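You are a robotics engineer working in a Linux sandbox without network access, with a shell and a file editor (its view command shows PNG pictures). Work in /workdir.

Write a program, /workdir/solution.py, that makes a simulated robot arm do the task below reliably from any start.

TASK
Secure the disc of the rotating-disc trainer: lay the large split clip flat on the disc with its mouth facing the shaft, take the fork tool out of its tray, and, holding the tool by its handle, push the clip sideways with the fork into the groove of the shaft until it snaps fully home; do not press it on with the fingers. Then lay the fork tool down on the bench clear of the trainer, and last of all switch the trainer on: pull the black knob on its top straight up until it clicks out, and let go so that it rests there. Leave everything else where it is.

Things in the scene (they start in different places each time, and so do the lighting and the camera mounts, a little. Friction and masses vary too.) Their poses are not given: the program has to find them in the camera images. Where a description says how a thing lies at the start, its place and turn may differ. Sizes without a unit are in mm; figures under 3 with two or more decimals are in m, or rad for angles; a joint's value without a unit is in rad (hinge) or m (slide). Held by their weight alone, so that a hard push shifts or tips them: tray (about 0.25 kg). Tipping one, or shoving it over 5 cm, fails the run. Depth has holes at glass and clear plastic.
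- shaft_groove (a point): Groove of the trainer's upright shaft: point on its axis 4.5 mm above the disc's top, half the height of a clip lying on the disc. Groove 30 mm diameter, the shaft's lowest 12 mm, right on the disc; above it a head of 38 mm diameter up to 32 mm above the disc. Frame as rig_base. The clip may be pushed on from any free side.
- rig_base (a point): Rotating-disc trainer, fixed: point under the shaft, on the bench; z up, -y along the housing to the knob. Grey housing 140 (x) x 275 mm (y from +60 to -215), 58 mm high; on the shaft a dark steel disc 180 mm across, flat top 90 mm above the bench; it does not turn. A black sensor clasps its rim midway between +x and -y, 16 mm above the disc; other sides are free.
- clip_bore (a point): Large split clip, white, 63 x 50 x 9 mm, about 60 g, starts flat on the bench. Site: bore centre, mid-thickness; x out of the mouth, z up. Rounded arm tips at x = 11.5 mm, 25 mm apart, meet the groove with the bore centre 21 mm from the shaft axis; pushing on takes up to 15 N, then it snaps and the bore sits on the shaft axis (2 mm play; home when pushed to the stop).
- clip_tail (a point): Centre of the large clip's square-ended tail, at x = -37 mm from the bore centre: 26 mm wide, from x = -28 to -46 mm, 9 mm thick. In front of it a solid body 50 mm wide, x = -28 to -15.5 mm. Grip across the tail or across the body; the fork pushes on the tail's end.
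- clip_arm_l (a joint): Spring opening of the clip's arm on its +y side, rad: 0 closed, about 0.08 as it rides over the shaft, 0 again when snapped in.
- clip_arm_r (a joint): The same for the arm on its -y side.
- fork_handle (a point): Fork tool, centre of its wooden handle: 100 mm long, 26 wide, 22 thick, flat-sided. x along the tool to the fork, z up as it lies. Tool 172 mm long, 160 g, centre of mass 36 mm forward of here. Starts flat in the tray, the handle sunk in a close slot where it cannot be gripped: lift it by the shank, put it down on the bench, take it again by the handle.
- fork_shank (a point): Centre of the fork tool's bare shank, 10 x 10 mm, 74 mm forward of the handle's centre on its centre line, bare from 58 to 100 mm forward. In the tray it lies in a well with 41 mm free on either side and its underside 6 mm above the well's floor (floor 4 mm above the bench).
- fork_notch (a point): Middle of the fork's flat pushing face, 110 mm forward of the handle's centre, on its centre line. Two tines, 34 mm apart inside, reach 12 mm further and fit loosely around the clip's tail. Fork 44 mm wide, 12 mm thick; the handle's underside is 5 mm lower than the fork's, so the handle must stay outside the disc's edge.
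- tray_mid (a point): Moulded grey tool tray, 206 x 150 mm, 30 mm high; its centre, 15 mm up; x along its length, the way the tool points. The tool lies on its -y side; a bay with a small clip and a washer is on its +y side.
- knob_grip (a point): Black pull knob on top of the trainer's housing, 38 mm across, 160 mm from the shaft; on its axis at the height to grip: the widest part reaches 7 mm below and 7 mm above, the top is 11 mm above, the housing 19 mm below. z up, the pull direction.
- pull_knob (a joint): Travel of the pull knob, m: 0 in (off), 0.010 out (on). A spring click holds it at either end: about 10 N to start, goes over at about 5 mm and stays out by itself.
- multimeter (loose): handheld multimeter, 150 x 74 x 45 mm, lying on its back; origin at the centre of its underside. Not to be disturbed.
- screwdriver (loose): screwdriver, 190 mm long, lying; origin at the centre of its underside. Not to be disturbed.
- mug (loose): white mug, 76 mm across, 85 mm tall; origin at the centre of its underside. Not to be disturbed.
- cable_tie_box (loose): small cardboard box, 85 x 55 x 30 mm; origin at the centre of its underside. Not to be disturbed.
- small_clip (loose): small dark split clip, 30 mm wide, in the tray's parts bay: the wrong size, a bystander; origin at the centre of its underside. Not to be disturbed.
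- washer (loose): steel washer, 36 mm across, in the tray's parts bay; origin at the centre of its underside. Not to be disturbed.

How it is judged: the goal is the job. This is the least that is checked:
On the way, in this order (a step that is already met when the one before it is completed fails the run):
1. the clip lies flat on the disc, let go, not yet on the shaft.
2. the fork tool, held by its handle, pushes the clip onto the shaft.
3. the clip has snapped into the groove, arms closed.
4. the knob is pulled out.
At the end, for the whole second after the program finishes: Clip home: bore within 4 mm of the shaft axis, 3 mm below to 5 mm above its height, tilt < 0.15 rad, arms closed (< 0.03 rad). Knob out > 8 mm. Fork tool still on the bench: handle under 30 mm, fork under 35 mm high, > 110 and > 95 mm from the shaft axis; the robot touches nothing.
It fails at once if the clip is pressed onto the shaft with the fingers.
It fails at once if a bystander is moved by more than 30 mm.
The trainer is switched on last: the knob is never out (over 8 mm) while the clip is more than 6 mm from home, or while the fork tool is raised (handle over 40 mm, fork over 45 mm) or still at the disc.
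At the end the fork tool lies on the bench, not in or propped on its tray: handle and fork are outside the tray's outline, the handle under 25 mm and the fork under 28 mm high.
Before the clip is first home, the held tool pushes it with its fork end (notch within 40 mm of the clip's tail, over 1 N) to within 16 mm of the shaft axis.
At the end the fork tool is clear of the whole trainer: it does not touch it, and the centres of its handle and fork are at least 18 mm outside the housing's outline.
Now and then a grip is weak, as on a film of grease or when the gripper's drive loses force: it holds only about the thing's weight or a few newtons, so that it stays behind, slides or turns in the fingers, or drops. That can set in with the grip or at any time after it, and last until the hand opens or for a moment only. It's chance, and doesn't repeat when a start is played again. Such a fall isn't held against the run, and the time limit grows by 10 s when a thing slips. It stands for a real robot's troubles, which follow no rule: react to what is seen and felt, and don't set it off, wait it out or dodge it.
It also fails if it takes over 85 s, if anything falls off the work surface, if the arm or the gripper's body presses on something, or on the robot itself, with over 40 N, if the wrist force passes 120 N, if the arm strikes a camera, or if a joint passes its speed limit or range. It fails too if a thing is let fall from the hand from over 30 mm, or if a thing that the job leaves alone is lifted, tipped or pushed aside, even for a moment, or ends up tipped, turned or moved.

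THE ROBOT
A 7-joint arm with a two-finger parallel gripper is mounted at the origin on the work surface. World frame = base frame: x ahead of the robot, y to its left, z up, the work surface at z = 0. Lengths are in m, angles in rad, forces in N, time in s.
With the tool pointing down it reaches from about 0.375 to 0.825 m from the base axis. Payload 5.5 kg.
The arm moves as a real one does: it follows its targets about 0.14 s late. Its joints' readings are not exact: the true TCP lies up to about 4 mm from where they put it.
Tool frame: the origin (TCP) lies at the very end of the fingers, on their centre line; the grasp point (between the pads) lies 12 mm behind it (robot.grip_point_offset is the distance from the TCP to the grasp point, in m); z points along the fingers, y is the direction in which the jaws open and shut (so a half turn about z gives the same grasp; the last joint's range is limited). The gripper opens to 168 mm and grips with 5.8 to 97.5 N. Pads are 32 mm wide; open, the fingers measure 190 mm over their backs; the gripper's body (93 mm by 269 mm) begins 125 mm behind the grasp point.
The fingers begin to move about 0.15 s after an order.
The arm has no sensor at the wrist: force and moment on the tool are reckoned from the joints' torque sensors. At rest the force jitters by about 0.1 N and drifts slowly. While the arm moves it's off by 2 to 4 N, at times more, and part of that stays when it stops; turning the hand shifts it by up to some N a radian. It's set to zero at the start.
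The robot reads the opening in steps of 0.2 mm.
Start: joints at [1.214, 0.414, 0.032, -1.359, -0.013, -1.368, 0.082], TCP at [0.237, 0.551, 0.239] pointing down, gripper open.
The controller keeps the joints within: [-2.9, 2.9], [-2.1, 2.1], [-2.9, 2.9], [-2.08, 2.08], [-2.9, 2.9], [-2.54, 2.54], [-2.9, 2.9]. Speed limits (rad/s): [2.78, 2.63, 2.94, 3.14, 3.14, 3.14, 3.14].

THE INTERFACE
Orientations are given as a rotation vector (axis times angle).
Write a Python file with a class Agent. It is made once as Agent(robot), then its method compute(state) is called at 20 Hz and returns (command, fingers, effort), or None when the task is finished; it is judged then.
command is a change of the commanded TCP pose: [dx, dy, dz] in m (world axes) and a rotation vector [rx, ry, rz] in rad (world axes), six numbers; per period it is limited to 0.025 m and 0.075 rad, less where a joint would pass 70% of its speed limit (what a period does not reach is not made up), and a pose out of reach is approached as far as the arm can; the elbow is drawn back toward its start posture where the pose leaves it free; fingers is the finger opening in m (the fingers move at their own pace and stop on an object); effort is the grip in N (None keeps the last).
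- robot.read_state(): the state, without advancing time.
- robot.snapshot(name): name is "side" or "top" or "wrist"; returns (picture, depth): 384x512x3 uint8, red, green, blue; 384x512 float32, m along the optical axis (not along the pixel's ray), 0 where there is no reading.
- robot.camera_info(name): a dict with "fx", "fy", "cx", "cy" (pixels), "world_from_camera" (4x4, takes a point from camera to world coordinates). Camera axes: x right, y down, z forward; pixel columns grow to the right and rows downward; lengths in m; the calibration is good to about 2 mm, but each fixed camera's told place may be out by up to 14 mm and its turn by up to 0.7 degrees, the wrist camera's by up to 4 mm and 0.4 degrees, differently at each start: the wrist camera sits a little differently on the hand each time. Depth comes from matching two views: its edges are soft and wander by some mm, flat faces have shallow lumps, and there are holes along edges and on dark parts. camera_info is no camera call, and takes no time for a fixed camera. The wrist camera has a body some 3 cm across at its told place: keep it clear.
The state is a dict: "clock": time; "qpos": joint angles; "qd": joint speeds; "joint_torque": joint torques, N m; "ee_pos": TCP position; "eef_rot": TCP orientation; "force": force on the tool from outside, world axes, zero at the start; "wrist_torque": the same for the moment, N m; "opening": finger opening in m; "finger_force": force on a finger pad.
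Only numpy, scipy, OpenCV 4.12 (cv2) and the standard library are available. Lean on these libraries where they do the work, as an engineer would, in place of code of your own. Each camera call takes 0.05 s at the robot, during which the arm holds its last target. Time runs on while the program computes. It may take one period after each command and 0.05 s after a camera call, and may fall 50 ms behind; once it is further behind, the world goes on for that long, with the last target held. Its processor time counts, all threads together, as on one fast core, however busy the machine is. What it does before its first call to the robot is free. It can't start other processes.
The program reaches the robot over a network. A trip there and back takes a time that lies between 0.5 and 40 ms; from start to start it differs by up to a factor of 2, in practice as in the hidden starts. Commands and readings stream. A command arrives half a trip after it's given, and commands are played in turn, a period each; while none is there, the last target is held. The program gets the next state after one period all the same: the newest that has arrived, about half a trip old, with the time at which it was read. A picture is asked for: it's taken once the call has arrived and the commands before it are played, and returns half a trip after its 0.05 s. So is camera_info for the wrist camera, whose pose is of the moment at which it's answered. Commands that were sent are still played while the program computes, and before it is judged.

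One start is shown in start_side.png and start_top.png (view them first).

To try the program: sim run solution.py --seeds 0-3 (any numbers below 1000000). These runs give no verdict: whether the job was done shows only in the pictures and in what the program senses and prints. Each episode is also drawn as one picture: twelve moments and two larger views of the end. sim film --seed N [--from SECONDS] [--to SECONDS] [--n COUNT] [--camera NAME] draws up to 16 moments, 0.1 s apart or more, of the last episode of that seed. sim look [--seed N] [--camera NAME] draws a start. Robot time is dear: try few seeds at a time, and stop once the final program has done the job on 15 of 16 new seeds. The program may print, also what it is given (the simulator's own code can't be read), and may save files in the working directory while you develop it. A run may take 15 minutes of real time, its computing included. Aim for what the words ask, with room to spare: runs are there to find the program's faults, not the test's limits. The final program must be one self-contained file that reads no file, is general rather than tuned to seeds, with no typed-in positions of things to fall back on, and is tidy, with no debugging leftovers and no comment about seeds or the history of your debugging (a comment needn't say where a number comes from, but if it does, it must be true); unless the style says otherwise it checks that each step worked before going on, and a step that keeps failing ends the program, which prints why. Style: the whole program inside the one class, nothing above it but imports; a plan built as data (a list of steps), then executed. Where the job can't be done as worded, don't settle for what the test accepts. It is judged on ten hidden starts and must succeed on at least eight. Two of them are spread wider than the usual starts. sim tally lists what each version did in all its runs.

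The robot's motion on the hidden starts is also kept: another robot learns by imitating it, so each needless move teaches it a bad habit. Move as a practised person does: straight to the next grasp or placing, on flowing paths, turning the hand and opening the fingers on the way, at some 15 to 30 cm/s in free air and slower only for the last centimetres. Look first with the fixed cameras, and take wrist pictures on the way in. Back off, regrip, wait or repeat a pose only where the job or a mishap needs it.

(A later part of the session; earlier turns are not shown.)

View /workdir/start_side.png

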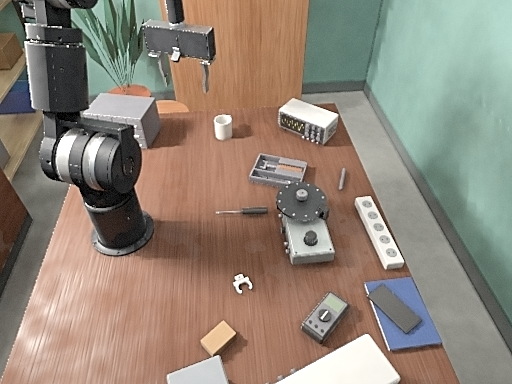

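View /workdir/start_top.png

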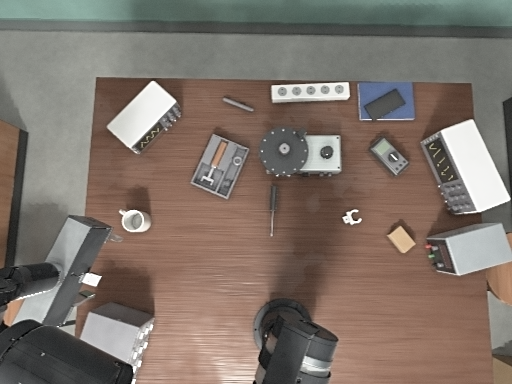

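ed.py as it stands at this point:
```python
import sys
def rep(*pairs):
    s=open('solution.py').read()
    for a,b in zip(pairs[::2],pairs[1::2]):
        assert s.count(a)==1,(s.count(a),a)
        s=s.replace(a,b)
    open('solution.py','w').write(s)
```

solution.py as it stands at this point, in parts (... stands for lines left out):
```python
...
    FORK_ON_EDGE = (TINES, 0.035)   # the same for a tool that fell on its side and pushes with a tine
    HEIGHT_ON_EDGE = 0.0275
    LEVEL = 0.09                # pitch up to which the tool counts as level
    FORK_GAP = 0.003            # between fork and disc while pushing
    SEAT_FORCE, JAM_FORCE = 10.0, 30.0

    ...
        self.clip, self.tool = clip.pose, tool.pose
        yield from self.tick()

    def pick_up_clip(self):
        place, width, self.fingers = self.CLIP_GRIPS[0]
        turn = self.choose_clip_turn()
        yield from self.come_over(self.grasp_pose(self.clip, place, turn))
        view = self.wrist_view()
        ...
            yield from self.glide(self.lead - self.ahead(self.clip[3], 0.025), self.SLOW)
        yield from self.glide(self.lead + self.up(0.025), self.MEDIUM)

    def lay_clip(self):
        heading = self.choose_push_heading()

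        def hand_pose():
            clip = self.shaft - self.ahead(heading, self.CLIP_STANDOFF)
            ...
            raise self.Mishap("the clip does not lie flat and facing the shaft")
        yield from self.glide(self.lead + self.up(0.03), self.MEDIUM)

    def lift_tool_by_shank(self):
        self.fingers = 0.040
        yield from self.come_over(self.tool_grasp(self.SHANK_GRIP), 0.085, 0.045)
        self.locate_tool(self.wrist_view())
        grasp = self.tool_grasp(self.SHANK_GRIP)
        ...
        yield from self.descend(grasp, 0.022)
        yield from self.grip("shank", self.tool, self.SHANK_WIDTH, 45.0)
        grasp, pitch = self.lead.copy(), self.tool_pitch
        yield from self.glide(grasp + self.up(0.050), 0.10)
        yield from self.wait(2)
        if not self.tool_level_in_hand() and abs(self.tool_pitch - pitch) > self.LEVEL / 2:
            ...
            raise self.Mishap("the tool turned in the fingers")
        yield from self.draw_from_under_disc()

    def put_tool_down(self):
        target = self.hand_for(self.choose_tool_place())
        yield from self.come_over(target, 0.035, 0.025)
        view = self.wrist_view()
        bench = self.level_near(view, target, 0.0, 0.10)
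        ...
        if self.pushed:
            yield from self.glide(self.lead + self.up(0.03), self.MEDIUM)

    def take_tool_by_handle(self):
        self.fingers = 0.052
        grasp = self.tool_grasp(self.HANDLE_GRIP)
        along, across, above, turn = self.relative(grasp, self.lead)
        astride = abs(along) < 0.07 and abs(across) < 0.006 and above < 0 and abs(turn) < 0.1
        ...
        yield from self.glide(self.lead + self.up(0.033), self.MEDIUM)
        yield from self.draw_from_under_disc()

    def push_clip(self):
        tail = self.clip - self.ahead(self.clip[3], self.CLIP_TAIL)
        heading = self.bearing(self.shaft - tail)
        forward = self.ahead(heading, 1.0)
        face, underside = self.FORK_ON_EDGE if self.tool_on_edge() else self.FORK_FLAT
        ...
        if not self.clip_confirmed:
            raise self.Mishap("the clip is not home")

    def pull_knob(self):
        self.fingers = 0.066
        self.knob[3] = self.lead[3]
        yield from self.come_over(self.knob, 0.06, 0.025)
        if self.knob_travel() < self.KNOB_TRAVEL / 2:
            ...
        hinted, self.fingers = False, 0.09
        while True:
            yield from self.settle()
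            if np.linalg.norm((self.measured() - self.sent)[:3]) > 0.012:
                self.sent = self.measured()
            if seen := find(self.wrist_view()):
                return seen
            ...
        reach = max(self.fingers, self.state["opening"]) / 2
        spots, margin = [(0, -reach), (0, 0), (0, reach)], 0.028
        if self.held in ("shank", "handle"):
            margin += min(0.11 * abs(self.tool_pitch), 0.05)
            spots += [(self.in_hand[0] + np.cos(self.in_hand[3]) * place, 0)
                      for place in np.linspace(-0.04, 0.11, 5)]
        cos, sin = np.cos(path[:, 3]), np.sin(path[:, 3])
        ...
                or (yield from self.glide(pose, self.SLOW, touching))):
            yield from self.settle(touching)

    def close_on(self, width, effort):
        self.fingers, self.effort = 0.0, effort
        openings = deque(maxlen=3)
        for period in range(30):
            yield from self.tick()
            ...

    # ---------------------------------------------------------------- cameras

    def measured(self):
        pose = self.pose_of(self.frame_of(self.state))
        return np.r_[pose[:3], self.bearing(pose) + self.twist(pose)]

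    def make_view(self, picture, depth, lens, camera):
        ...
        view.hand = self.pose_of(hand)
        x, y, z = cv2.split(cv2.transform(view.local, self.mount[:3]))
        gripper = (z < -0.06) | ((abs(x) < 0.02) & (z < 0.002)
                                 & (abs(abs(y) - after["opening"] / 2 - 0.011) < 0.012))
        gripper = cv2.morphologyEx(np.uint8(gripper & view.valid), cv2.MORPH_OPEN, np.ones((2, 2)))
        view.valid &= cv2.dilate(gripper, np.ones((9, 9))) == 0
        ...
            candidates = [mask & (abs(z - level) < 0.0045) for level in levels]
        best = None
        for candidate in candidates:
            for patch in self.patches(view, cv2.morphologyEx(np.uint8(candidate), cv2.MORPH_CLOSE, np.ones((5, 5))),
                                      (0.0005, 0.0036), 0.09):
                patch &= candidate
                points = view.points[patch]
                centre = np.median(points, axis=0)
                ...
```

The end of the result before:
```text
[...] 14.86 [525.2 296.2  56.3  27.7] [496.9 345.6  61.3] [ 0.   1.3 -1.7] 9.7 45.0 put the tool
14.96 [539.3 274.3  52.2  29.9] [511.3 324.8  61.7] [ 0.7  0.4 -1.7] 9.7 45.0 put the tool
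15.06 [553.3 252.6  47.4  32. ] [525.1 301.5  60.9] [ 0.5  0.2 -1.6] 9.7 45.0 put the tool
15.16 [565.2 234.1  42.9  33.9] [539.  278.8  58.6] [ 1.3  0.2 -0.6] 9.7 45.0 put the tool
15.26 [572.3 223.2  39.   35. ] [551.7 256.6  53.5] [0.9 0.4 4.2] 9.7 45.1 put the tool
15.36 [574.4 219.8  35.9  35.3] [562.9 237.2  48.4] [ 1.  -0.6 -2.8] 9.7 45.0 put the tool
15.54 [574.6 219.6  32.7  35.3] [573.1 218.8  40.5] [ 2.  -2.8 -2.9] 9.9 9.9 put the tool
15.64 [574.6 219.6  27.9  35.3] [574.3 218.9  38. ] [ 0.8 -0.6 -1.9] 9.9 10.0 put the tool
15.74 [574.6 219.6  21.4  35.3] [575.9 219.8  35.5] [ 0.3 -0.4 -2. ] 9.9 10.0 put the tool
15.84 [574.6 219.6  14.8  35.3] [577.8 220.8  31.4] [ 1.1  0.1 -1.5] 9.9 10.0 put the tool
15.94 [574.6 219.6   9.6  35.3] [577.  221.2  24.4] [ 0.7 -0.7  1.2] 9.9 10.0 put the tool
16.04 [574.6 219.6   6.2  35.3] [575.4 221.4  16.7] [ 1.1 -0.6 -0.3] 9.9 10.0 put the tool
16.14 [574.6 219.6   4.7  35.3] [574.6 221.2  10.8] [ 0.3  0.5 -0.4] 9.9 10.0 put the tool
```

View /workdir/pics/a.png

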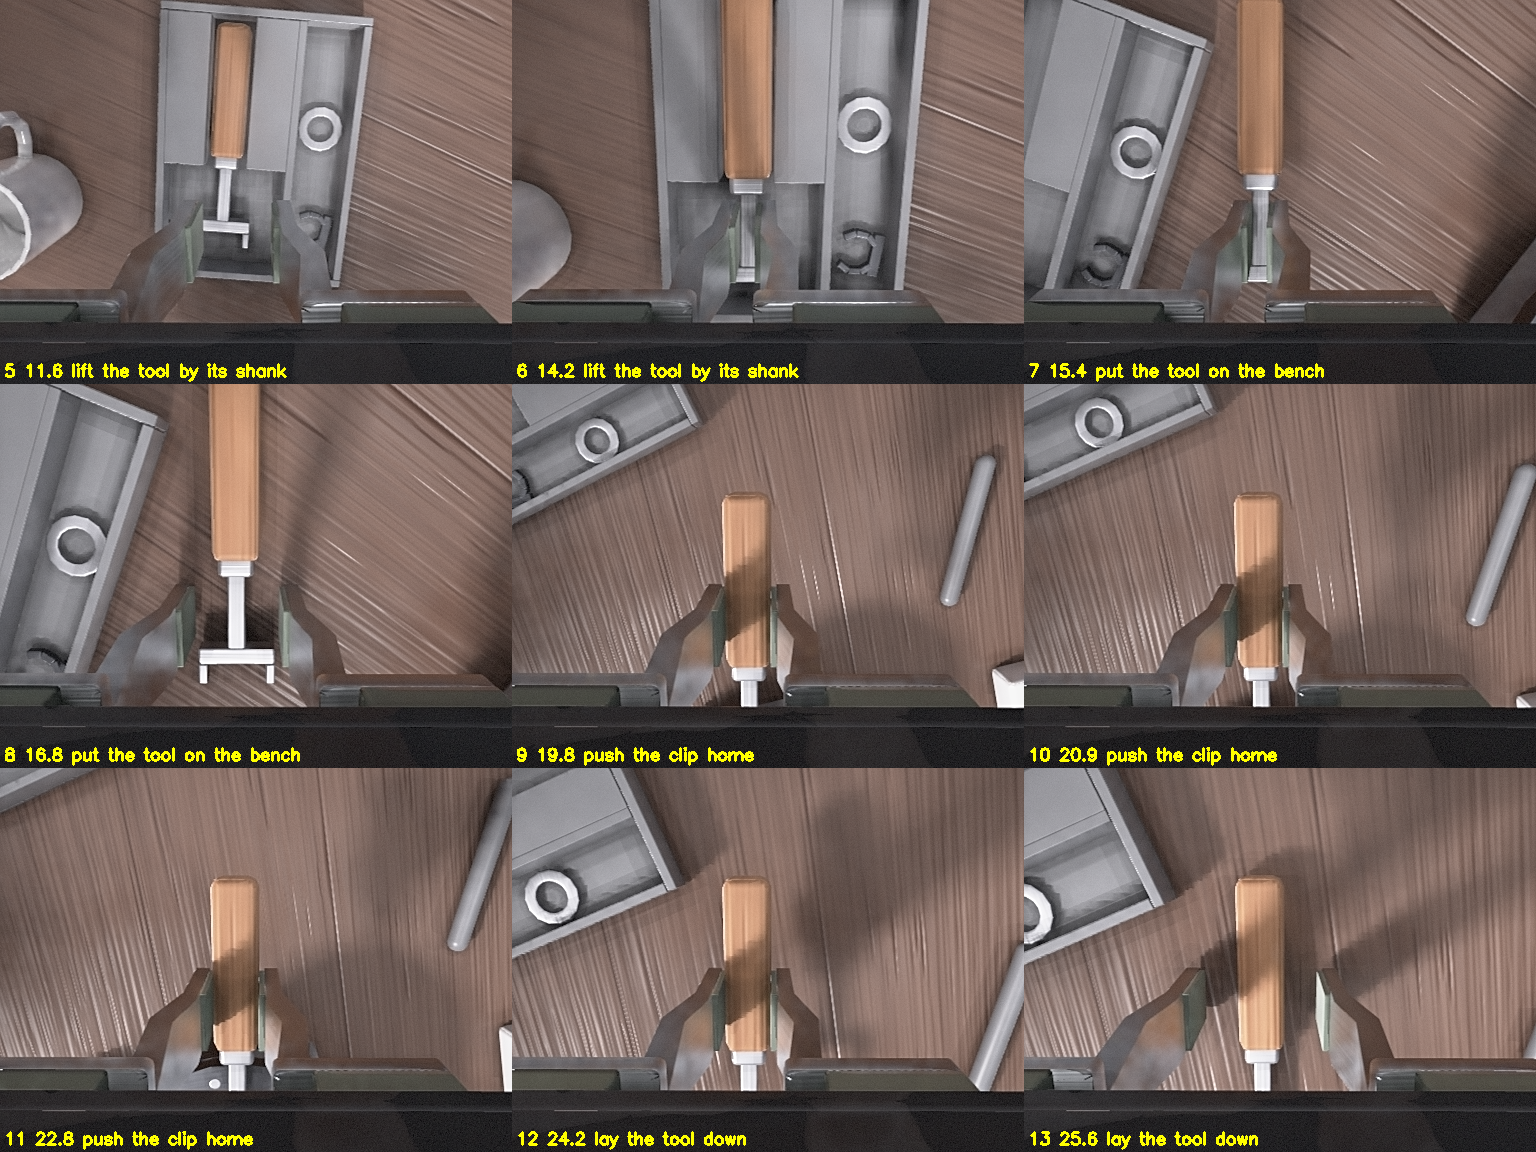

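```bash
cd /workdir; cat > e1.py <<'E'
from ed import rep
rep('''            margin += min(0.11 * abs(self.tool_pitch), 0.05)
''','''            margin += min(0.11 * abs(self.tool_pitch), 0.05) + self.DROOP_ROOM * (self.held == "shank")
''',
"    FORK_GAP =","    DROOP_ROOM = 0.024          # extra height by the shank: held off-centre, the handle may sink\n    FORK_GAP =",
"grasp + self.up(0.050), 0.10)","grasp + self.up(0.070), self.MEDIUM)",
'''                                 & (abs(abs(y)''','''                                 & (abs(abs(y)''',
'''            for patch in self.patches(view, cv2.morphologyEx(np.uint8(candidate), cv2.MORPH_CLOSE, np.ones((5, 5))),
                                      (0.0005, 0.0036), 0.09):
''','''            joined = cv2.morphologyEx(np.uint8(candidate), cv2.MORPH_CLOSE, np.ones((5, 5)))
            for patch in self.patches(view, joined, (0.0005, 0.0036), 0.09):
''',
'''            if np.linalg.norm((self.measured() - self.sent)[:3]) > 0.012:
''','''            if np.linalg.norm((self.measured() - self.sent)[:3]) > 0.012:   # the station was out of reach
''',
"    def pick_up_clip(self):\n",'    def pick_up_clip(self):\n        """Grips the clip and lifts it; one that lies under the shaft\'s head is drawn back first."""\n',
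"    def lay_clip(self):\n",'    def lay_clip(self):\n        """Lays the clip just short of the shaft, mouth toward it, and checks how it lies."""\n',
"    def lift_tool_by_shank(self):\n",'    def lift_tool_by_shank(self):\n        """Lifts the tool straight up; if it turns in the fingers, puts it back."""\n',
"    def put_tool_down(self):\n",'    def put_tool_down(self):\n        """Lays the held tool on open bench and checks how it lies."""\n',
"    def take_tool_by_handle(self):\n",'    def take_tool_by_handle(self):\n        """Grips the handle; fingers that are still astride the tool just slide back along it."""\n',
"    def push_clip(self):\n",'    def push_clip(self):\n        """Pushes on the clip\'s tail, toward the shaft, until it is felt to reach its stop."""\n',
"    def pull_knob(self):\n",'    def pull_knob(self):\n        """Pulls the knob past its click, lets go and sees that it stays out."""\n',
"    def close_on(self, width, effort):\n",'    def close_on(self, width, effort):\n        """Closes the fingers and checks that they stop on something of that width."""\n',
"    def measured(self):\n",'    def measured(self):\n        """The hand\'s pose as read, its yaw unwound like that of the commands."""\n')
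E
python3 e1.py; awk 'length>120' solution.py; python3 -m pyflakes solution.py 2>/dev/null; sed -n '/# -* choices/,$p' solution.py; sim run solution.py --seeds 200-207 | grep -v drawn; sim tally | tail -2
```

```text
    # ---------------------------------------------------------------- choices

    def twist(self, pose):
        """The hand's yaw against the arm's azimuth."""
        return self.wrap(pose[3] - self.bearing(pose))

    def can_push(self, heading):
        """Whether the arm can push along that heading, clear of the sensor and the knob."""
        side = self.wrap(heading + np.pi - self.bearing(self.knob - self.shaft))
        start = self.shaft - self.ahead(heading, 0.19)
        return not -0.9 < side < 1.5 and self.REACH[0] < np.hypot(*start[:2]) < self.REACH[1]

    def choose_push_heading(self):
        """The push that needs the least turning and carrying of the tool."""
        def cost(heading):
            handle = self.shaft - self.ahead(heading, 0.19)
            return (abs(self.wrap(heading - self.tool[3])) / self.TURN_RATE
                    + 2 * self.distance(handle, self.tool) / self.FAST)

        headings = [heading for heading in np.radians(np.arange(-180, 180, 5))
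                    if self.can_push(heading - 0.2) and self.can_push(heading + 0.2)]
        if not headings:
            raise self.Mishap("no side of the shaft is within reach")
        return min(headings, key=cost)

    def choose_clip_turn(self):
        """Of the two ways round to hold the clip, the one with the least turning."""
        laid = np.r_[self.shaft[:3], self.choose_push_heading()]

        def cost(turn):
            twists = [self.twist(pose) for pose in (
                self.lead, self.grasp_pose(self.clip, 0, turn), self.grasp_pose(laid, -0.06, turn),
                self.tool_grasp(self.SHANK_GRIP))]
            return np.abs(np.diff(twists)).sum() + 100 * max(np.abs(twists).max() - self.TWIST_LIMIT, 0)

        return min((0.0, np.pi), key=cost)

    def choose_clip_grip(self, view):
        """The grip with the least standing where the fingers go; they are thicker higher up."""
        higher = cv2.erode(np.uint8(view.valid & (view.points[..., 2] > self.clip[2] + 0.003)), np.ones((4, 4)))
        along, across, above = self.into(self.clip, view.points[higher > 0]).T
        aside = abs(across) - np.where(above > 0.035, 0.024, 0.016)
        return min(self.CLIP_GRIPS, key=lambda grip: np.count_nonzero(
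            (abs(along - grip[0]) < 0.021) & (aside < grip[2] / 2)) // 10)

    def choose_tool_place(self):
        """The pose on open bench that makes the shortest way to the next job."""
        if self.pushed:
            then = np.r_[self.shaft[:3], self.lead[3]]
        else:
            tool = np.r_[self.shaft[:3], self.clip[3]] - self.ahead(self.clip[3], 0.21)
            then = self.grasp_pose(tool, self.HANDLE_GRIP, self.in_hand[3])
        cells = np.argwhere(self.room[::2, ::2] > 0.03) * 2 * self.CELL + self.MAP_ORIGIN + self.map_shift
        best, best_cost = None, np.inf
        for yaw in self.lead[3] + self.in_hand[3] + np.radians(np.arange(-105, 106, 15)):
            tools = np.c_[cells, np.tile([self.HANDLE_THICKNESS, yaw], (len(cells), 1))]
            room = np.min([self.lookup(self.room, tools + self.ahead(yaw, place))
                           for place in np.linspace(-0.03, 0.105, 6)], axis=0)
            cost = 40 * np.maximum(0.06 - room, 0) + np.where(room < 0.04, np.inf, 0)
            for place, other in ((self.SHANK_GRIP, self.lead), (self.HANDLE_GRIP, then)):
                hands = tools + self.ahead(yaw, place)
                hands[:, 3] -= self.in_hand[3]
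                radius = np.hypot(hands[:, 0], hands[:, 1])
                twist = self.twist(hands.T)
                cost += np.hypot(np.linalg.norm(hands[:, :2] - other[:2], axis=1) / self.FAST,
                                 (twist - self.twist(other)) / self.TURN_RATE)
                cost[(radius < self.REACH[0]) | (radius > self.REACH[1]) | (abs(twist) > self.TWIST_LIMIT)
                     | (self.lookup(self.body_ceiling, hands) > self.BODY_HEIGHT + 0.008)] = np.inf
            if cost.min() < best_cost:
                best, best_cost = tools[cost.argmin()], cost.min()
        if best is None:
            raise self.Mishap("no room for the tool on the bench")
        return best

    def grasp_pose(self, thing, place, turn):
        pose = thing + self.ahead(thing[3], place)
        pose[3] += turn
        return pose

    def tool_grasp(self, place):
        """The hand over that place of the tool, if possible with the camera above the handle."""
        pose = self.grasp_pose(self.tool, place, np.pi) + self.up(place * self.tool_pitch)
        if abs(self.twist(pose)) > self.TWIST_LIMIT:
            pose[3] -= np.pi
        return self.reachable(pose)

    def hand_for(self, thing):
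        """The hand's pose that brings the held thing to that pose."""
        return self.reachable(self.compose(thing, self.relative(self.in_hand, np.zeros(4))))

    def reachable(self, pose):
        """The pose with its yaw unwound to the turn that the last joint can make."""
        return np.r_[pose[:3], self.bearing(pose) + np.clip(self.twist(pose), -2.8, 2.8)]

    # ----------------------------------------------------------------- motion

    def restart_from(self, pose):
        self.lead = pose.copy()
        self.trail = deque([self.lead] * self.SMOOTHING_PERIODS, self.SMOOTHING_PERIODS)

    def tick(self):
        """One period. The command trails a leading point, smoothed, which rounds all corners."""
        self.trail.append(self.lead)
        target = self.weights @ np.array(self.trail)
        change, self.sent = target - self.sent, target
        yield np.r_[change[:3], 0.0, 0.0, change[3]]
        if self.held and self.state["opening"] < self.grip_width - 0.005:
            yield from self.report_slip()

    def report_slip(self):
        """Notes where the held thing slipped, and feels whether some part of it is still caught."""
        part, self.held = self.held, None
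        last = self.compose(self.measured(), self.in_hand)
        if part == "clip":
            self.clip = last
        else:
            self.tool = last
        yield from self.wait(7)
        self.grip_width = self.state["opening"]
        if self.grip_width > 0.004:
            self.held = part
        raise self.Mishap("it slid in the fingers" if self.held else "it slipped out of the fingers")

    def wait(self, periods, stop=None):
        """Lets periods pass; halts the arm and returns True as soon as stop() holds."""
        for _ in range(periods):
            yield from self.tick()
            if stop and stop():
                self.restart_from((self.sent + 3 * self.measured()) / 4)
                return True
        return False

    def settle(self, stop=None):
        return (yield from self.wait(self.SMOOTHING_PERIODS + 2, stop))

    def glide(self, path, speed, stop=None):
        """Leads the hand to a pose, or through a row of poses; True if stop() halted it."""
        path = np.vstack([self.lead, path])
        steps = np.diff(path, axis=0)
        times = np.maximum(np.linalg.norm(steps[:, :3], axis=1) / speed, abs(steps[:, 3]) / self.TURN_RATE)
        times = np.r_[0, np.cumsum(times + 1e-6)]
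        for time in np.linspace(0, times[-1], int(times[-1] / self.PERIOD + 0.8) + 1)[1:]:
            self.lead = np.array([np.interp(time, times, column) for column in path.T])
            if (yield from self.wait(1, stop)):
                return True
        self.lead = path[-1]
        return False

    def travel(self, goal):
        """Goes straight to the goal, bowing round the arm's base and arching over what is in the way."""
        share = np.linspace(0, 1, 31)
        path = self.lead + share[:, None] * (self.reachable(goal) - self.lead)
        radius = np.hypot(path[:, 0], path[:, 1])
        arch = 4 * share * (1 - share)
        inner = min(self.REACH[0] + 0.03, radius[0], radius[-1])
        bow = ((inner - radius)[1:-1] / arch[1:-1]).max()
        path[:, :2] *= (1 + max(bow, 0) * arch / radius)[:, None]
        needed = np.maximum(path[:, 2], self.clear_height(path))
        outline = np.c_[np.r_[share, 0, 1], np.r_[needed, -1, -1]]
        corners = np.sort(spatial.ConvexHull(outline).vertices)[:-2]
        path[:, 2] = np.interp(share, share[corners], needed[corners])
        yield from self.glide(path, self.FAST)

    def clear_height(self, path):
        """For each pose, the TCP's height at which the hand and its load clear the bench's things."""
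        reach = max(self.fingers, self.state["opening"]) / 2
        spots, margin = [(0, -reach), (0, 0), (0, reach)], 0.028
        if self.held in ("shank", "handle"):
            margin += min(0.11 * abs(self.tool_pitch), 0.05) + self.DROOP_ROOM * (self.held == "shank")
            spots += [(self.in_hand[0] + np.cos(self.in_hand[3]) * place, 0)
                      for place in np.linspace(-0.04, 0.11, 5)]
        cos, sin = np.cos(path[:, 3]), np.sin(path[:, 3])
        below = [self.lookup(self.ceiling, path[:, :2] + np.c_[x * cos - y * sin, x * sin + y * cos])
                 for x, y in spots]
        return np.maximum(np.max(below, axis=0) + margin,
                          self.lookup(self.body_ceiling, path) + 0.02 - self.BODY_HEIGHT)

    def skim_height(self, pose):
        """The TCP's height at which the hand only just clears what is round that pose."""
        return self.clear_height(pose[None])[0] - 0.02

    def come_over(self, pose, high=0.075, low=0.035):
        """Travels to above the pose and starts down; returns when a wrist picture will show it well."""
        pose = self.reachable(pose)
        yield from self.travel(pose + self.up(high))
        pose[2] = min(max(pose[2] + low, self.skim_height(pose)), self.lead[2] - 0.01)
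        yield from self.glide(pose, min((self.lead[2] - pose[2]) / 0.35, self.MEDIUM))

    def descend(self, pose, last):
        """Lines up above the pose, and goes down the last stretch slowly until there or in touch."""
        pose = self.reachable(pose)
        near = pose + self.up(last)
        lined_up = near + self.up(max(min(self.skim_height(pose), self.lead[2] - 0.005) - near[2], 0))
        rest = self.state["force"][2]

        def touching():
            return self.state["force"][2] - rest > self.TOUCH_FORCE

        if not ((yield from self.glide([lined_up, near], self.MEDIUM * 0.7, touching))
                or (yield from self.glide(pose, self.SLOW, touching))):
            yield from self.settle(touching)

    def close_on(self, width, effort):
        """Closes the fingers and checks that they stop on something of that width."""
        self.fingers, self.effort = 0.0, effort
        openings = deque(maxlen=3)
        for period in range(30):
            yield from self.tick()
            openings.append(self.state["opening"])
            if period >= 7 and np.ptp(openings) < 0.0005:
                break
        self.grip_width = self.state["opening"]
        if abs(self.grip_width - width) > 0.005:
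            raise self.Mishap(f"the fingers stopped at {self.grip_width * 1000:.0f} mm")

    def grip(self, part, thing, width, effort):
        yield from self.close_on(width, effort)
        self.held, self.in_hand = part, self.squared_up(self.relative(self.measured(), thing))
        if part == "shank":
            self.in_hand[2] += self.SHANK_GRIP * self.tool_pitch

    def release(self, gap):
        self.fingers = self.state["opening"] + gap
        self.held = self.grip_width = None
        for _ in range(20):
            yield from self.tick()
            if self.state["opening"] > self.fingers - 0.006:
                break

    # ---------------------------------------------------------------- cameras

    def measured(self):
        """The hand's pose as read, its yaw unwound like that of the commands."""
        pose = self.pose_of(self.frame_of(self.state))
        return np.r_[pose[:3], self.bearing(pose) + self.twist(pose)]

    def make_view(self, picture, depth, lens, camera):
        """A picture with the world point of each pixel."""
        rows, columns = np.indices(depth.shape, np.float32)
        local = np.dstack([(columns - lens["cx"]) / lens["fx"] * depth,
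                           (rows - lens["cy"]) / lens["fy"] * depth, depth]).astype(np.float32)
        return SimpleNamespace(picture=picture, depth=depth, lens=lens, camera=camera, hand=None,
                               local=local, points=cv2.transform(local, camera[:3]), valid=depth > 0)

    def fixed_view(self, name):
        """A fixed camera's view, its pose corrected so that the bench comes out level at z = 0."""
        lens = self.robot.camera_info(name)
        picture, depth = self.robot.snapshot(name)
        view = self.make_view(picture, depth, lens, np.array(lens["world_from_camera"]))
        sample = view.points[::4, ::4][view.valid[::4, ::4]]
        plane = np.zeros(3)
        for band in (0.03, 0.015, 0.007, 0.005):
            bench = sample[abs(sample[:, 2] - sample[:, :2] @ plane[:2] - plane[2]) < band]
            plane = self.fit_plane(bench)
        correction = np.eye(4)
        correction[:3, :3] = Rotation.from_rotvec([-plane[1], plane[0], 0]).as_matrix()
        camera = correction @ view.camera
        camera[:3, 3] = view.camera[:3, 3]
        camera[2, 3] -= view.camera[:2, 3] @ plane[:2] + plane[2]
        if name == "top":
            camera[:2, 3] += self.map_shift
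        view.camera, view.points = camera, cv2.transform(view.local, camera[:3])
        return view

    def calibrate_wrist_camera(self):
        """Corrects the camera's told place on the hand by where it sees the open fingers."""
        self.lens = self.robot.camera_info("wrist")
        self.mount = np.linalg.inv(self.frame_of(self.state)) @ self.lens["world_from_camera"]
        view = self.make_view(*self.robot.snapshot("wrist"), self.lens, self.mount)
        points = view.points[view.valid & (abs(view.points[..., 2] + 0.04) < 0.026)]
        offsets = []
        for side in (-1, 1):
            x, y, z = points[points[:, 1] * side > 0].T
            inner = abs(x) < 0.009
            pad = np.median(y[inner & (z > -0.036)])
            outward = (y - pad) * side
            front = np.median(x[(outward > 0.005) & (outward < 0.010) & (x > 0.008)])
            edge = inner & (abs(z - self.PAD_TOP) < 0.010) & (abs(outward) < 0.005)
            behind_pad = outward[edge] > self.PAD_THICKNESS / 2
            shift = min(np.arange(-0.006, 0.006, 0.0002),
                        key=lambda shift: np.count_nonzero(behind_pad != (z[edge] < self.PAD_TOP + shift)))
            offsets.append([front - self.PAD_FRONT, pad, shift])
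        self.mount[:3, 3] -= np.clip(np.nan_to_num(np.mean(offsets, axis=0)), -0.006, 0.006)

    def wrist_view(self):
        """The wrist camera's view, at the pose of the moment it was taken, the gripper masked out."""
        before = self.robot.read_state()
        picture, depth = self.robot.snapshot("wrist")
        self.state = after = self.robot.read_state()
        share = max(1 - self.CAMERA_TIME / max(after["clock"] - before["clock"], 1e-3), 0)
< truncated lines 291-367 >
...def level_evidence(self, view, top):
        """1 where a face at that height is seen, -1 where something lower is, 0 where it is hidden."""
        z = view.points[..., 2]
        covered = cv2.dilate(np.uint8(view.valid & (z > top + 0.007)), np.ones((5, 5))) > 0
        return np.clip((z - top + 0.004) / 0.0015, -1, 1) * (view.valid & ~covered)

    def fit_shape(self, evidence, centre, step, outline, yaws):
        """Fits a flat shape, given by its signed distance, to a rectified image in which 1 is inside,
        -1 outside and 0 hidden. Returns its pose and how well the image confirms it, 0 to 1."""
        half = (len(evidence) - 1) / 2 * step
        grid = np.dstack(np.indices(evidence.shape)) * step - half
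        matches = []
        for yaw in yaws:
            shape = np.float32(outline(grid[::2, ::2] @ self.turning(yaw)) < 0)
            rim = cv2.dilate(shape, np.ones((5, 5))) - shape
            score = cv2.filter2D(evidence[::2, ::2], -1, shape - rim / 2, borderType=cv2.BORDER_CONSTANT)
            matches.append((score.max(), *grid[::2, ::2].reshape(-1, 2)[score.argmax()], yaw))
        guess = np.array(max(matches)[1:])

        def distances(pose, points):
            return outline((points - pose[:2]) @ self.turning(pose[2]))

        near = (abs(distances(guess, grid)) < 0.006) & (evidence != 0)
        if np.count_nonzero(near) < 50:
            return None, 0.0
        points, labels = grid[near], evidence[near]
        pose = optimize.least_squares(
            lambda pose: np.r_[np.tanh(distances(pose, points) / 0.0015) + labels, pose[2] - guess[2]],
            guess, x_scale=[0.001, 0.001, 0.03], ftol=1e-4, max_nfev=15).x
        distance = distances(pose, grid)
        inside, beside = evidence[distance < -0.001], evidence[(distance > 0.002) & (distance < 0.008)]
        right = np.count_nonzero(inside > 0.3)
        wrong = np.count_nonzero(inside < -0.3) + np.count_nonzero(beside > 0.3)
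        return np.r_[pose[:2] + centre[:2], centre[2], pose[2]], right / (right + wrong + 0.05 * len(inside) + 1)

    def find_circle(self, view, guess, top, radius):
        """The centre of a round, level face at that height."""
        evidence = self.level_evidence(view, top)
        centre = np.r_[guess[:2], top]
        step = 0.001 if radius < 0.05 else 0.0015
        pose, confirmed = self.fit_shape(self.rectify(view, evidence, centre, radius + 0.03, step), centre, step,
                                         lambda p: np.hypot(p[..., 0], p[..., 1]) - radius, [0.0])
        return pose[:2] if confirmed > 0.6 else None

    def centre_of_dots(self, view, centre, top):
        """Refines the disc's centre by as many of the white dots near its rim as are in view."""
        white = cv2.morphologyEx(np.minimum.reduce(cv2.split(view.picture)), cv2.MORPH_TOPHAT, np.ones((17, 17)))
        on_disc = view.valid & (abs(view.points[..., 2] - top) < 0.004)
        half, step = self.DISC_RADIUS, 0.0005
        bright, seen = (self.rectify(view, image, np.r_[centre, top], half, step)
                        for image in (white, cv2.dilate(np.uint8(on_disc), np.ones((3, 3)))))
        _, _, stats, spots = cv2.connectedComponentsWithStats(np.uint8((bright > 50) & (seen > 0.5)))
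        spots, sizes = spots[:, ::-1] * step - half, stats[:, 2:4] * step
        dots = spots[(abs(sizes - self.DOT_SIZE) < 0.0013).all(axis=1)
                     & (abs(np.hypot(*spots.T) - self.DOT_RING) < 0.005)]
        return centre + optimize.least_squares(
            lambda shift: np.r_[np.hypot(*(dots - shift).T) - self.DOT_RING, 0.2 * shift] * 1000,
            [0, 0], loss="soft_l1", f_scale=0.5, x_scale=0.001).x

    @staticmethod
    def clip_outline(points):
        """Signed distance from the clip's outline, in its own frame."""
        x, y = points[..., 0], abs(points[..., 1])
        tail = np.maximum(abs(x + 0.036) - 0.010, y - 0.013)
        body = np.maximum(abs(x + 0.02175) - 0.00625, y - 0.025)
        arms = np.maximum(abs(np.hypot(x, y) - 0.0213) - 0.0037, x - 0.0115)
        tips = np.hypot(x - 0.0118, y - 0.017) - 0.0044
        return np.minimum(np.minimum(tail, body), np.minimum(arms, tips))

    def find_clip(self, view, near=None, radius=np.inf):
        """The white, raised patch that best has the clip's outline."""
        z = view.points[..., 2]
        white = np.minimum.reduce(cv2.split(view.picture))
        mask = view.valid & (z > -0.012) & (z < 0.25) & (white > 0.75 * view.picture[..., 0])
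        if near is not None:
            mask &= np.hypot(view.points[..., 0] - near[0], view.points[..., 1] - near[1]) < radius + 0.02
        if view.hand is None:
            mask &= cv2.morphologyEx(white, cv2.MORPH_TOPHAT, np.ones((15, 15))) > 60
            candidates = [mask]
        else:
            mask &= white > 115
            counts, edges = np.histogram(z[mask], np.arange(-0.012, 0.25, 0.002))
            peaks = (counts == ndimage.maximum_filter1d(counts, 5)) & (counts > 150)
            levels = edges[:-1][peaks] + 0.001
            if near is not None:
                levels = levels[abs(levels - near[2]) < 0.018]
            candidates = [mask & (abs(z - level) < 0.0045) for level in levels]
        best = None
        for candidate in candidates:
            joined = cv2.morphologyEx(np.uint8(candidate), cv2.MORPH_CLOSE, np.ones((5, 5)))
            for patch in self.patches(view, joined, (0.0005, 0.0036), 0.09):
                patch &= candidate
                points = view.points[patch]
                centre = np.median(points, axis=0)
                if view.hand is None:
                    centre[2] = max(centre[2], self.CLIP_THICKNESS)
                    evidence = np.where(patch, 1.0, -1.0)
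                else:
                    around = z[(cv2.dilate(np.uint8(patch), np.ones((15, 15))) > 0) & ~patch & view.valid]
                    if np.mean(around < centre[2] - 0.005) < 0.35:
                        continue
                    evidence = self.level_evidence(view, centre[2])
                pose, confirmed = self.fit_shape(self.rectify(view, evidence, centre, 0.056, 0.001), centre, 0.001,
                                                 self.clip_outline, np.radians(np.arange(0, 360, 12)))
                if confirmed > (0.82 if best is None else best.confirmed):
                    tilt = np.hypot(*self.fit_plane(points)[:2])
                    best = SimpleNamespace(pose=pose, tilt=tilt, confirmed=confirmed)
        return best

    def find_tool(self, view, near=None):
        """The wood-coloured, raised patch with the handle's size; the shank tells front from back."""
        z = view.points[..., 2]
        red, green, blue = cv2.split(cv2.blur(np.float32(view.picture), (2, 2)))
        mask = view.valid & (z > 0.012) & (z < 0.25) & (red > 1.22 * blue) & (red > 1.08 * green) & (red > 60)
        mask = cv2.morphologyEx(np.uint8(mask), cv2.MORPH_CLOSE, np.ones((3, 3)))
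        size = 3 if view.hand is None else 9
        mask = cv2.morphologyEx(mask, cv2.MORPH_OPEN, np.ones((size, size)))
        best = None
        for patch in self.patches(view, mask, (0.0009, 0.0045), 0.125):
            points = view.points[patch & view.valid]
            axis = np.linalg.eigh(np.cov(points[:, :2].T))[1][:, 1]
            pose = np.r_[points.mean(axis=0), self.bearing(axis)]
            along, across, above = self.into(pose, points).T
            middle = (abs(across) < 0.006) & (abs(along) < 0.85 * along.max())
            if np.count_nonzero(middle) < 15:
                continue
            pitch, rise = np.polyfit(along[middle], above[middle], 1)
            face = above > rise + pitch * along - (0.02 if view.hand is None else 0.006)
            (back, front), sides = np.percentile(along[face], [0.5, 99.5]), np.percentile(across[face], [2, 98])
            length, width = (front - back) * np.hypot(1, pitch), np.ptp(sides)
            if not (0.055 < length < 0.118 and 0.014 < width < 0.036):
                continue
            pose = self.compose(pose, [0, sides.mean(), rise, 0])
            slope = self.ahead(pose[3], 1.0) + self.up(pitch)
            shift = (back + front) / 2
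            if length < self.HANDLE_LENGTH - 0.006:
                half = self.HANDLE_LENGTH / 2 / np.hypot(1, pitch)
                ends = self.heights_seen(view, pose + np.outer([back - 0.006, front + 0.006], slope))
                shift = np.mean([back + half, front - half], where=np.isfinite(ends) | np.isnan(ends).all())
            pose += shift * slope

            def shank_misfit(way):
                line = pose + np.outer(way * np.linspace(0.062, 0.106, 12) / np.hypot(1, pitch), slope)
                misfit = abs(self.heights_seen(view, line - self.up(0.006)) - line[:, 2] + 0.006)
                return np.nan_to_num(np.minimum(misfit, 0.016), nan=0.011).mean()

            if near is None:
                way = min((1, -1), key=shank_misfit)
                misfit = abs(length - self.HANDLE_LENGTH) + abs(width - self.HANDLE_WIDTH) + shank_misfit(way)
            else:
                way = 1 if np.cos(pose[3] - near[3]) > 0 else -1
                misfit = self.distance(pose, near)
            pose[3] += np.pi * (way < 0)
            if misfit < (best.misfit if best else 0.04 if near is None else 0.07):
                best = SimpleNamespace(pose=pose, pitch=0.0 if view.hand is None else pitch * way, misfit=misfit)
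        return best

    def patches(self, view, mask, areas, longest):
        """The connected patches of a mask whose real area and extent are within the bounds."""
        _, labels, stats, _ = cv2.connectedComponentsWithStats(mask)
        for label in np.flatnonzero(stats[1:, cv2.CC_STAT_AREA] > 40) + 1:
            left, top, width, height, area = stats[label]
            box = np.s_[top:top + height, left:left + width]
            pixel = np.median(view.depth[box][labels[box] == label]) / view.lens["fx"]
            if areas[0] < area * pixel ** 2 < areas[1] and max(width, height) * pixel < longest:
                yield labels == label

    def heights_seen(self, view, places):
        """The height of what the camera sees in the direction of each place; nan where it is hidden."""
        local = (places[:, :3] - view.camera[:3, 3]) @ view.camera[:3, :3]
        pixels = [local[:, 1] / local[:, 2] * view.lens["fy"] + view.lens["cy"],
                  local[:, 0] / local[:, 2] * view.lens["fx"] + view.lens["cx"]]
        return ndimage.map_coordinates(np.where(view.valid, view.points[..., 2], np.nan), pixels,
                                       order=0, cval=np.nan)

    # --------------------------------------------------------------- geometry

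    def lookup(self, grid, places):
        cells = np.rint((places[..., :2] - self.MAP_ORIGIN - self.map_shift) / self.CELL).astype(int)
        cells = np.clip(cells, 0, np.array(self.MAP_SHAPE) - 1)
        return grid[cells[..., 0], cells[..., 1]]

    def compose(self, frame, pose):
        return frame + np.r_[self.turning(frame[3]) @ pose[:2], pose[2:]]

    def relative(self, frame, pose):
        return np.r_[self.into(frame, pose[None, :3])[0], self.wrap(pose[3] - frame[3])]

    def into(self, frame, points):
        return np.c_[(points[:, :2] - frame[:2]) @ self.turning(frame[3]), points[:, 2] - frame[2]]

    @staticmethod
    def squared_up(in_hand):
        """Flat pads centre a flat-sided thing and turn it parallel to them."""
        return np.array([in_hand[0], 0, in_hand[2], np.pi * round(in_hand[3] / np.pi)])

    @staticmethod
    def frame_of(state):
        frame = np.eye(4)
        frame[:3, :3] = Rotation.from_rotvec(state["eef_rot"]).as_matrix()
        frame[:3, 3] = state["ee_pos"]
        return frame

    @staticmethod
    def pose_of(frame):
        return np.r_[frame[:3, 3], np.arctan2(frame[1, 0], frame[0, 0])]

    @staticmethod
    def fit_plane(points):
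        """a, b, c of z = a x + b y + c."""
        points = np.float64(points)
        return np.linalg.lstsq(np.c_[points[:, :2], np.ones(len(points))], points[:, 2], rcond=None)[0]

    @staticmethod
    def round_kernel(radius):
        return cv2.getStructuringElement(cv2.MORPH_ELLIPSE, (2 * round(radius) + 1,) * 2)

    @staticmethod
    def turning(angle):
        return np.array([[np.cos(angle), -np.sin(angle)], [np.sin(angle), np.cos(angle)]])

    @staticmethod
    def ahead(heading, length):
        return np.array([np.cos(heading), np.sin(heading), 0, 0]) * length

    @staticmethod
    def up(height):
        return np.array([0, 0, height, 0])

    @staticmethod
    def bearing(vector):
        return np.arctan2(vector[1], vector[0])

    @staticmethod
    def distance(one, other):
        return np.hypot(one[0] - other[0], one[1] - other[1])

    @staticmethod
    def wrap(angle):
        return (angle + np.pi) % (2 * np.pi) - np.pi
seed 200: ran (34.81 s, 0.67 s of it while the program computed)
  peaks (forces smoothed over 0.04 s; joint_speed as a share of its limit): {'wrist_N': 18.3, 'joint_speed': 0.36}
  printed:
    Done after 33.5 s.
seed 201: ran (35.54 s, 0.35 s of it while the program computed)
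  peaks (forces smoothed over 0.04 s; joint_speed as a share of its limit): {'wrist_N': 24.59, 'joint_speed': 0.45}
  printed:
    Done after 34.2 s.
seed 202: ran (33.57 s, 0.34 s of it while the program computed)
  peaks (forces smoothed over 0.04 s; joint_speed as a share of its limit): {'wrist_N': 18.33, 'joint_speed': 0.48}
  printed:
    Done after 32.3 s.
seed 203: ran (33.98 s, 0.46 s of it while the program computed)
  peaks (forces smoothed over 0.04 s; joint_speed as a share of its limit): {'wrist_N': 20.06, 'joint_speed': 0.49}
  printed:
    Done after 32.7 s.
seed 204: ran (33.82 s, 0.33 s of it while the program computed)
  peaks (forces smoothed over 0.04 s; joint_speed as a share of its limit): {'wrist_N': 20.65, 'joint_speed': 0.44}
  printed:
    Done after 32.5 s.
seed 205: ran (34.53 s, 0.49 s of it while the program computed)
  peaks (forces smoothed over 0.04 s; joint_speed as a share of its limit): {'wrist_N': 28.08, 'joint_speed': 0.43}
  printed:
    Done after 33.2 s.
seed 206: ran (33.52 s, 0.78 s of it while the program computed)
  peaks (forces smoothed over 0.04 s; joint_speed as a share of its limit): {'wrist_N': 29.74, 'joint_speed': 0.46}
  printed:
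    Done after 32.2 s.
seed 207: ran (35.3 s, 0.31 s of it while the program computed)
  peaks (forces smoothed over 0.04 s; joint_speed as a share of its limit): {'wrist_N': 30.55, 'joint_speed': 0.46}
  printed:
    Done after 34.0 s.
8 run
version 10, dbg.py: 8 runs, on seeds 105,108,116,118,121,128,131,137; peak wrist force 34 N, highest fall 1 mm, largest shift of a thing to be left alone 11 mm
version 11, solution.py as it stands: 8 runs, on seeds 200-207; peak wrist force 31 N, highest fall 0 mm, largest shift of a thing to be left alone 0 mm
```

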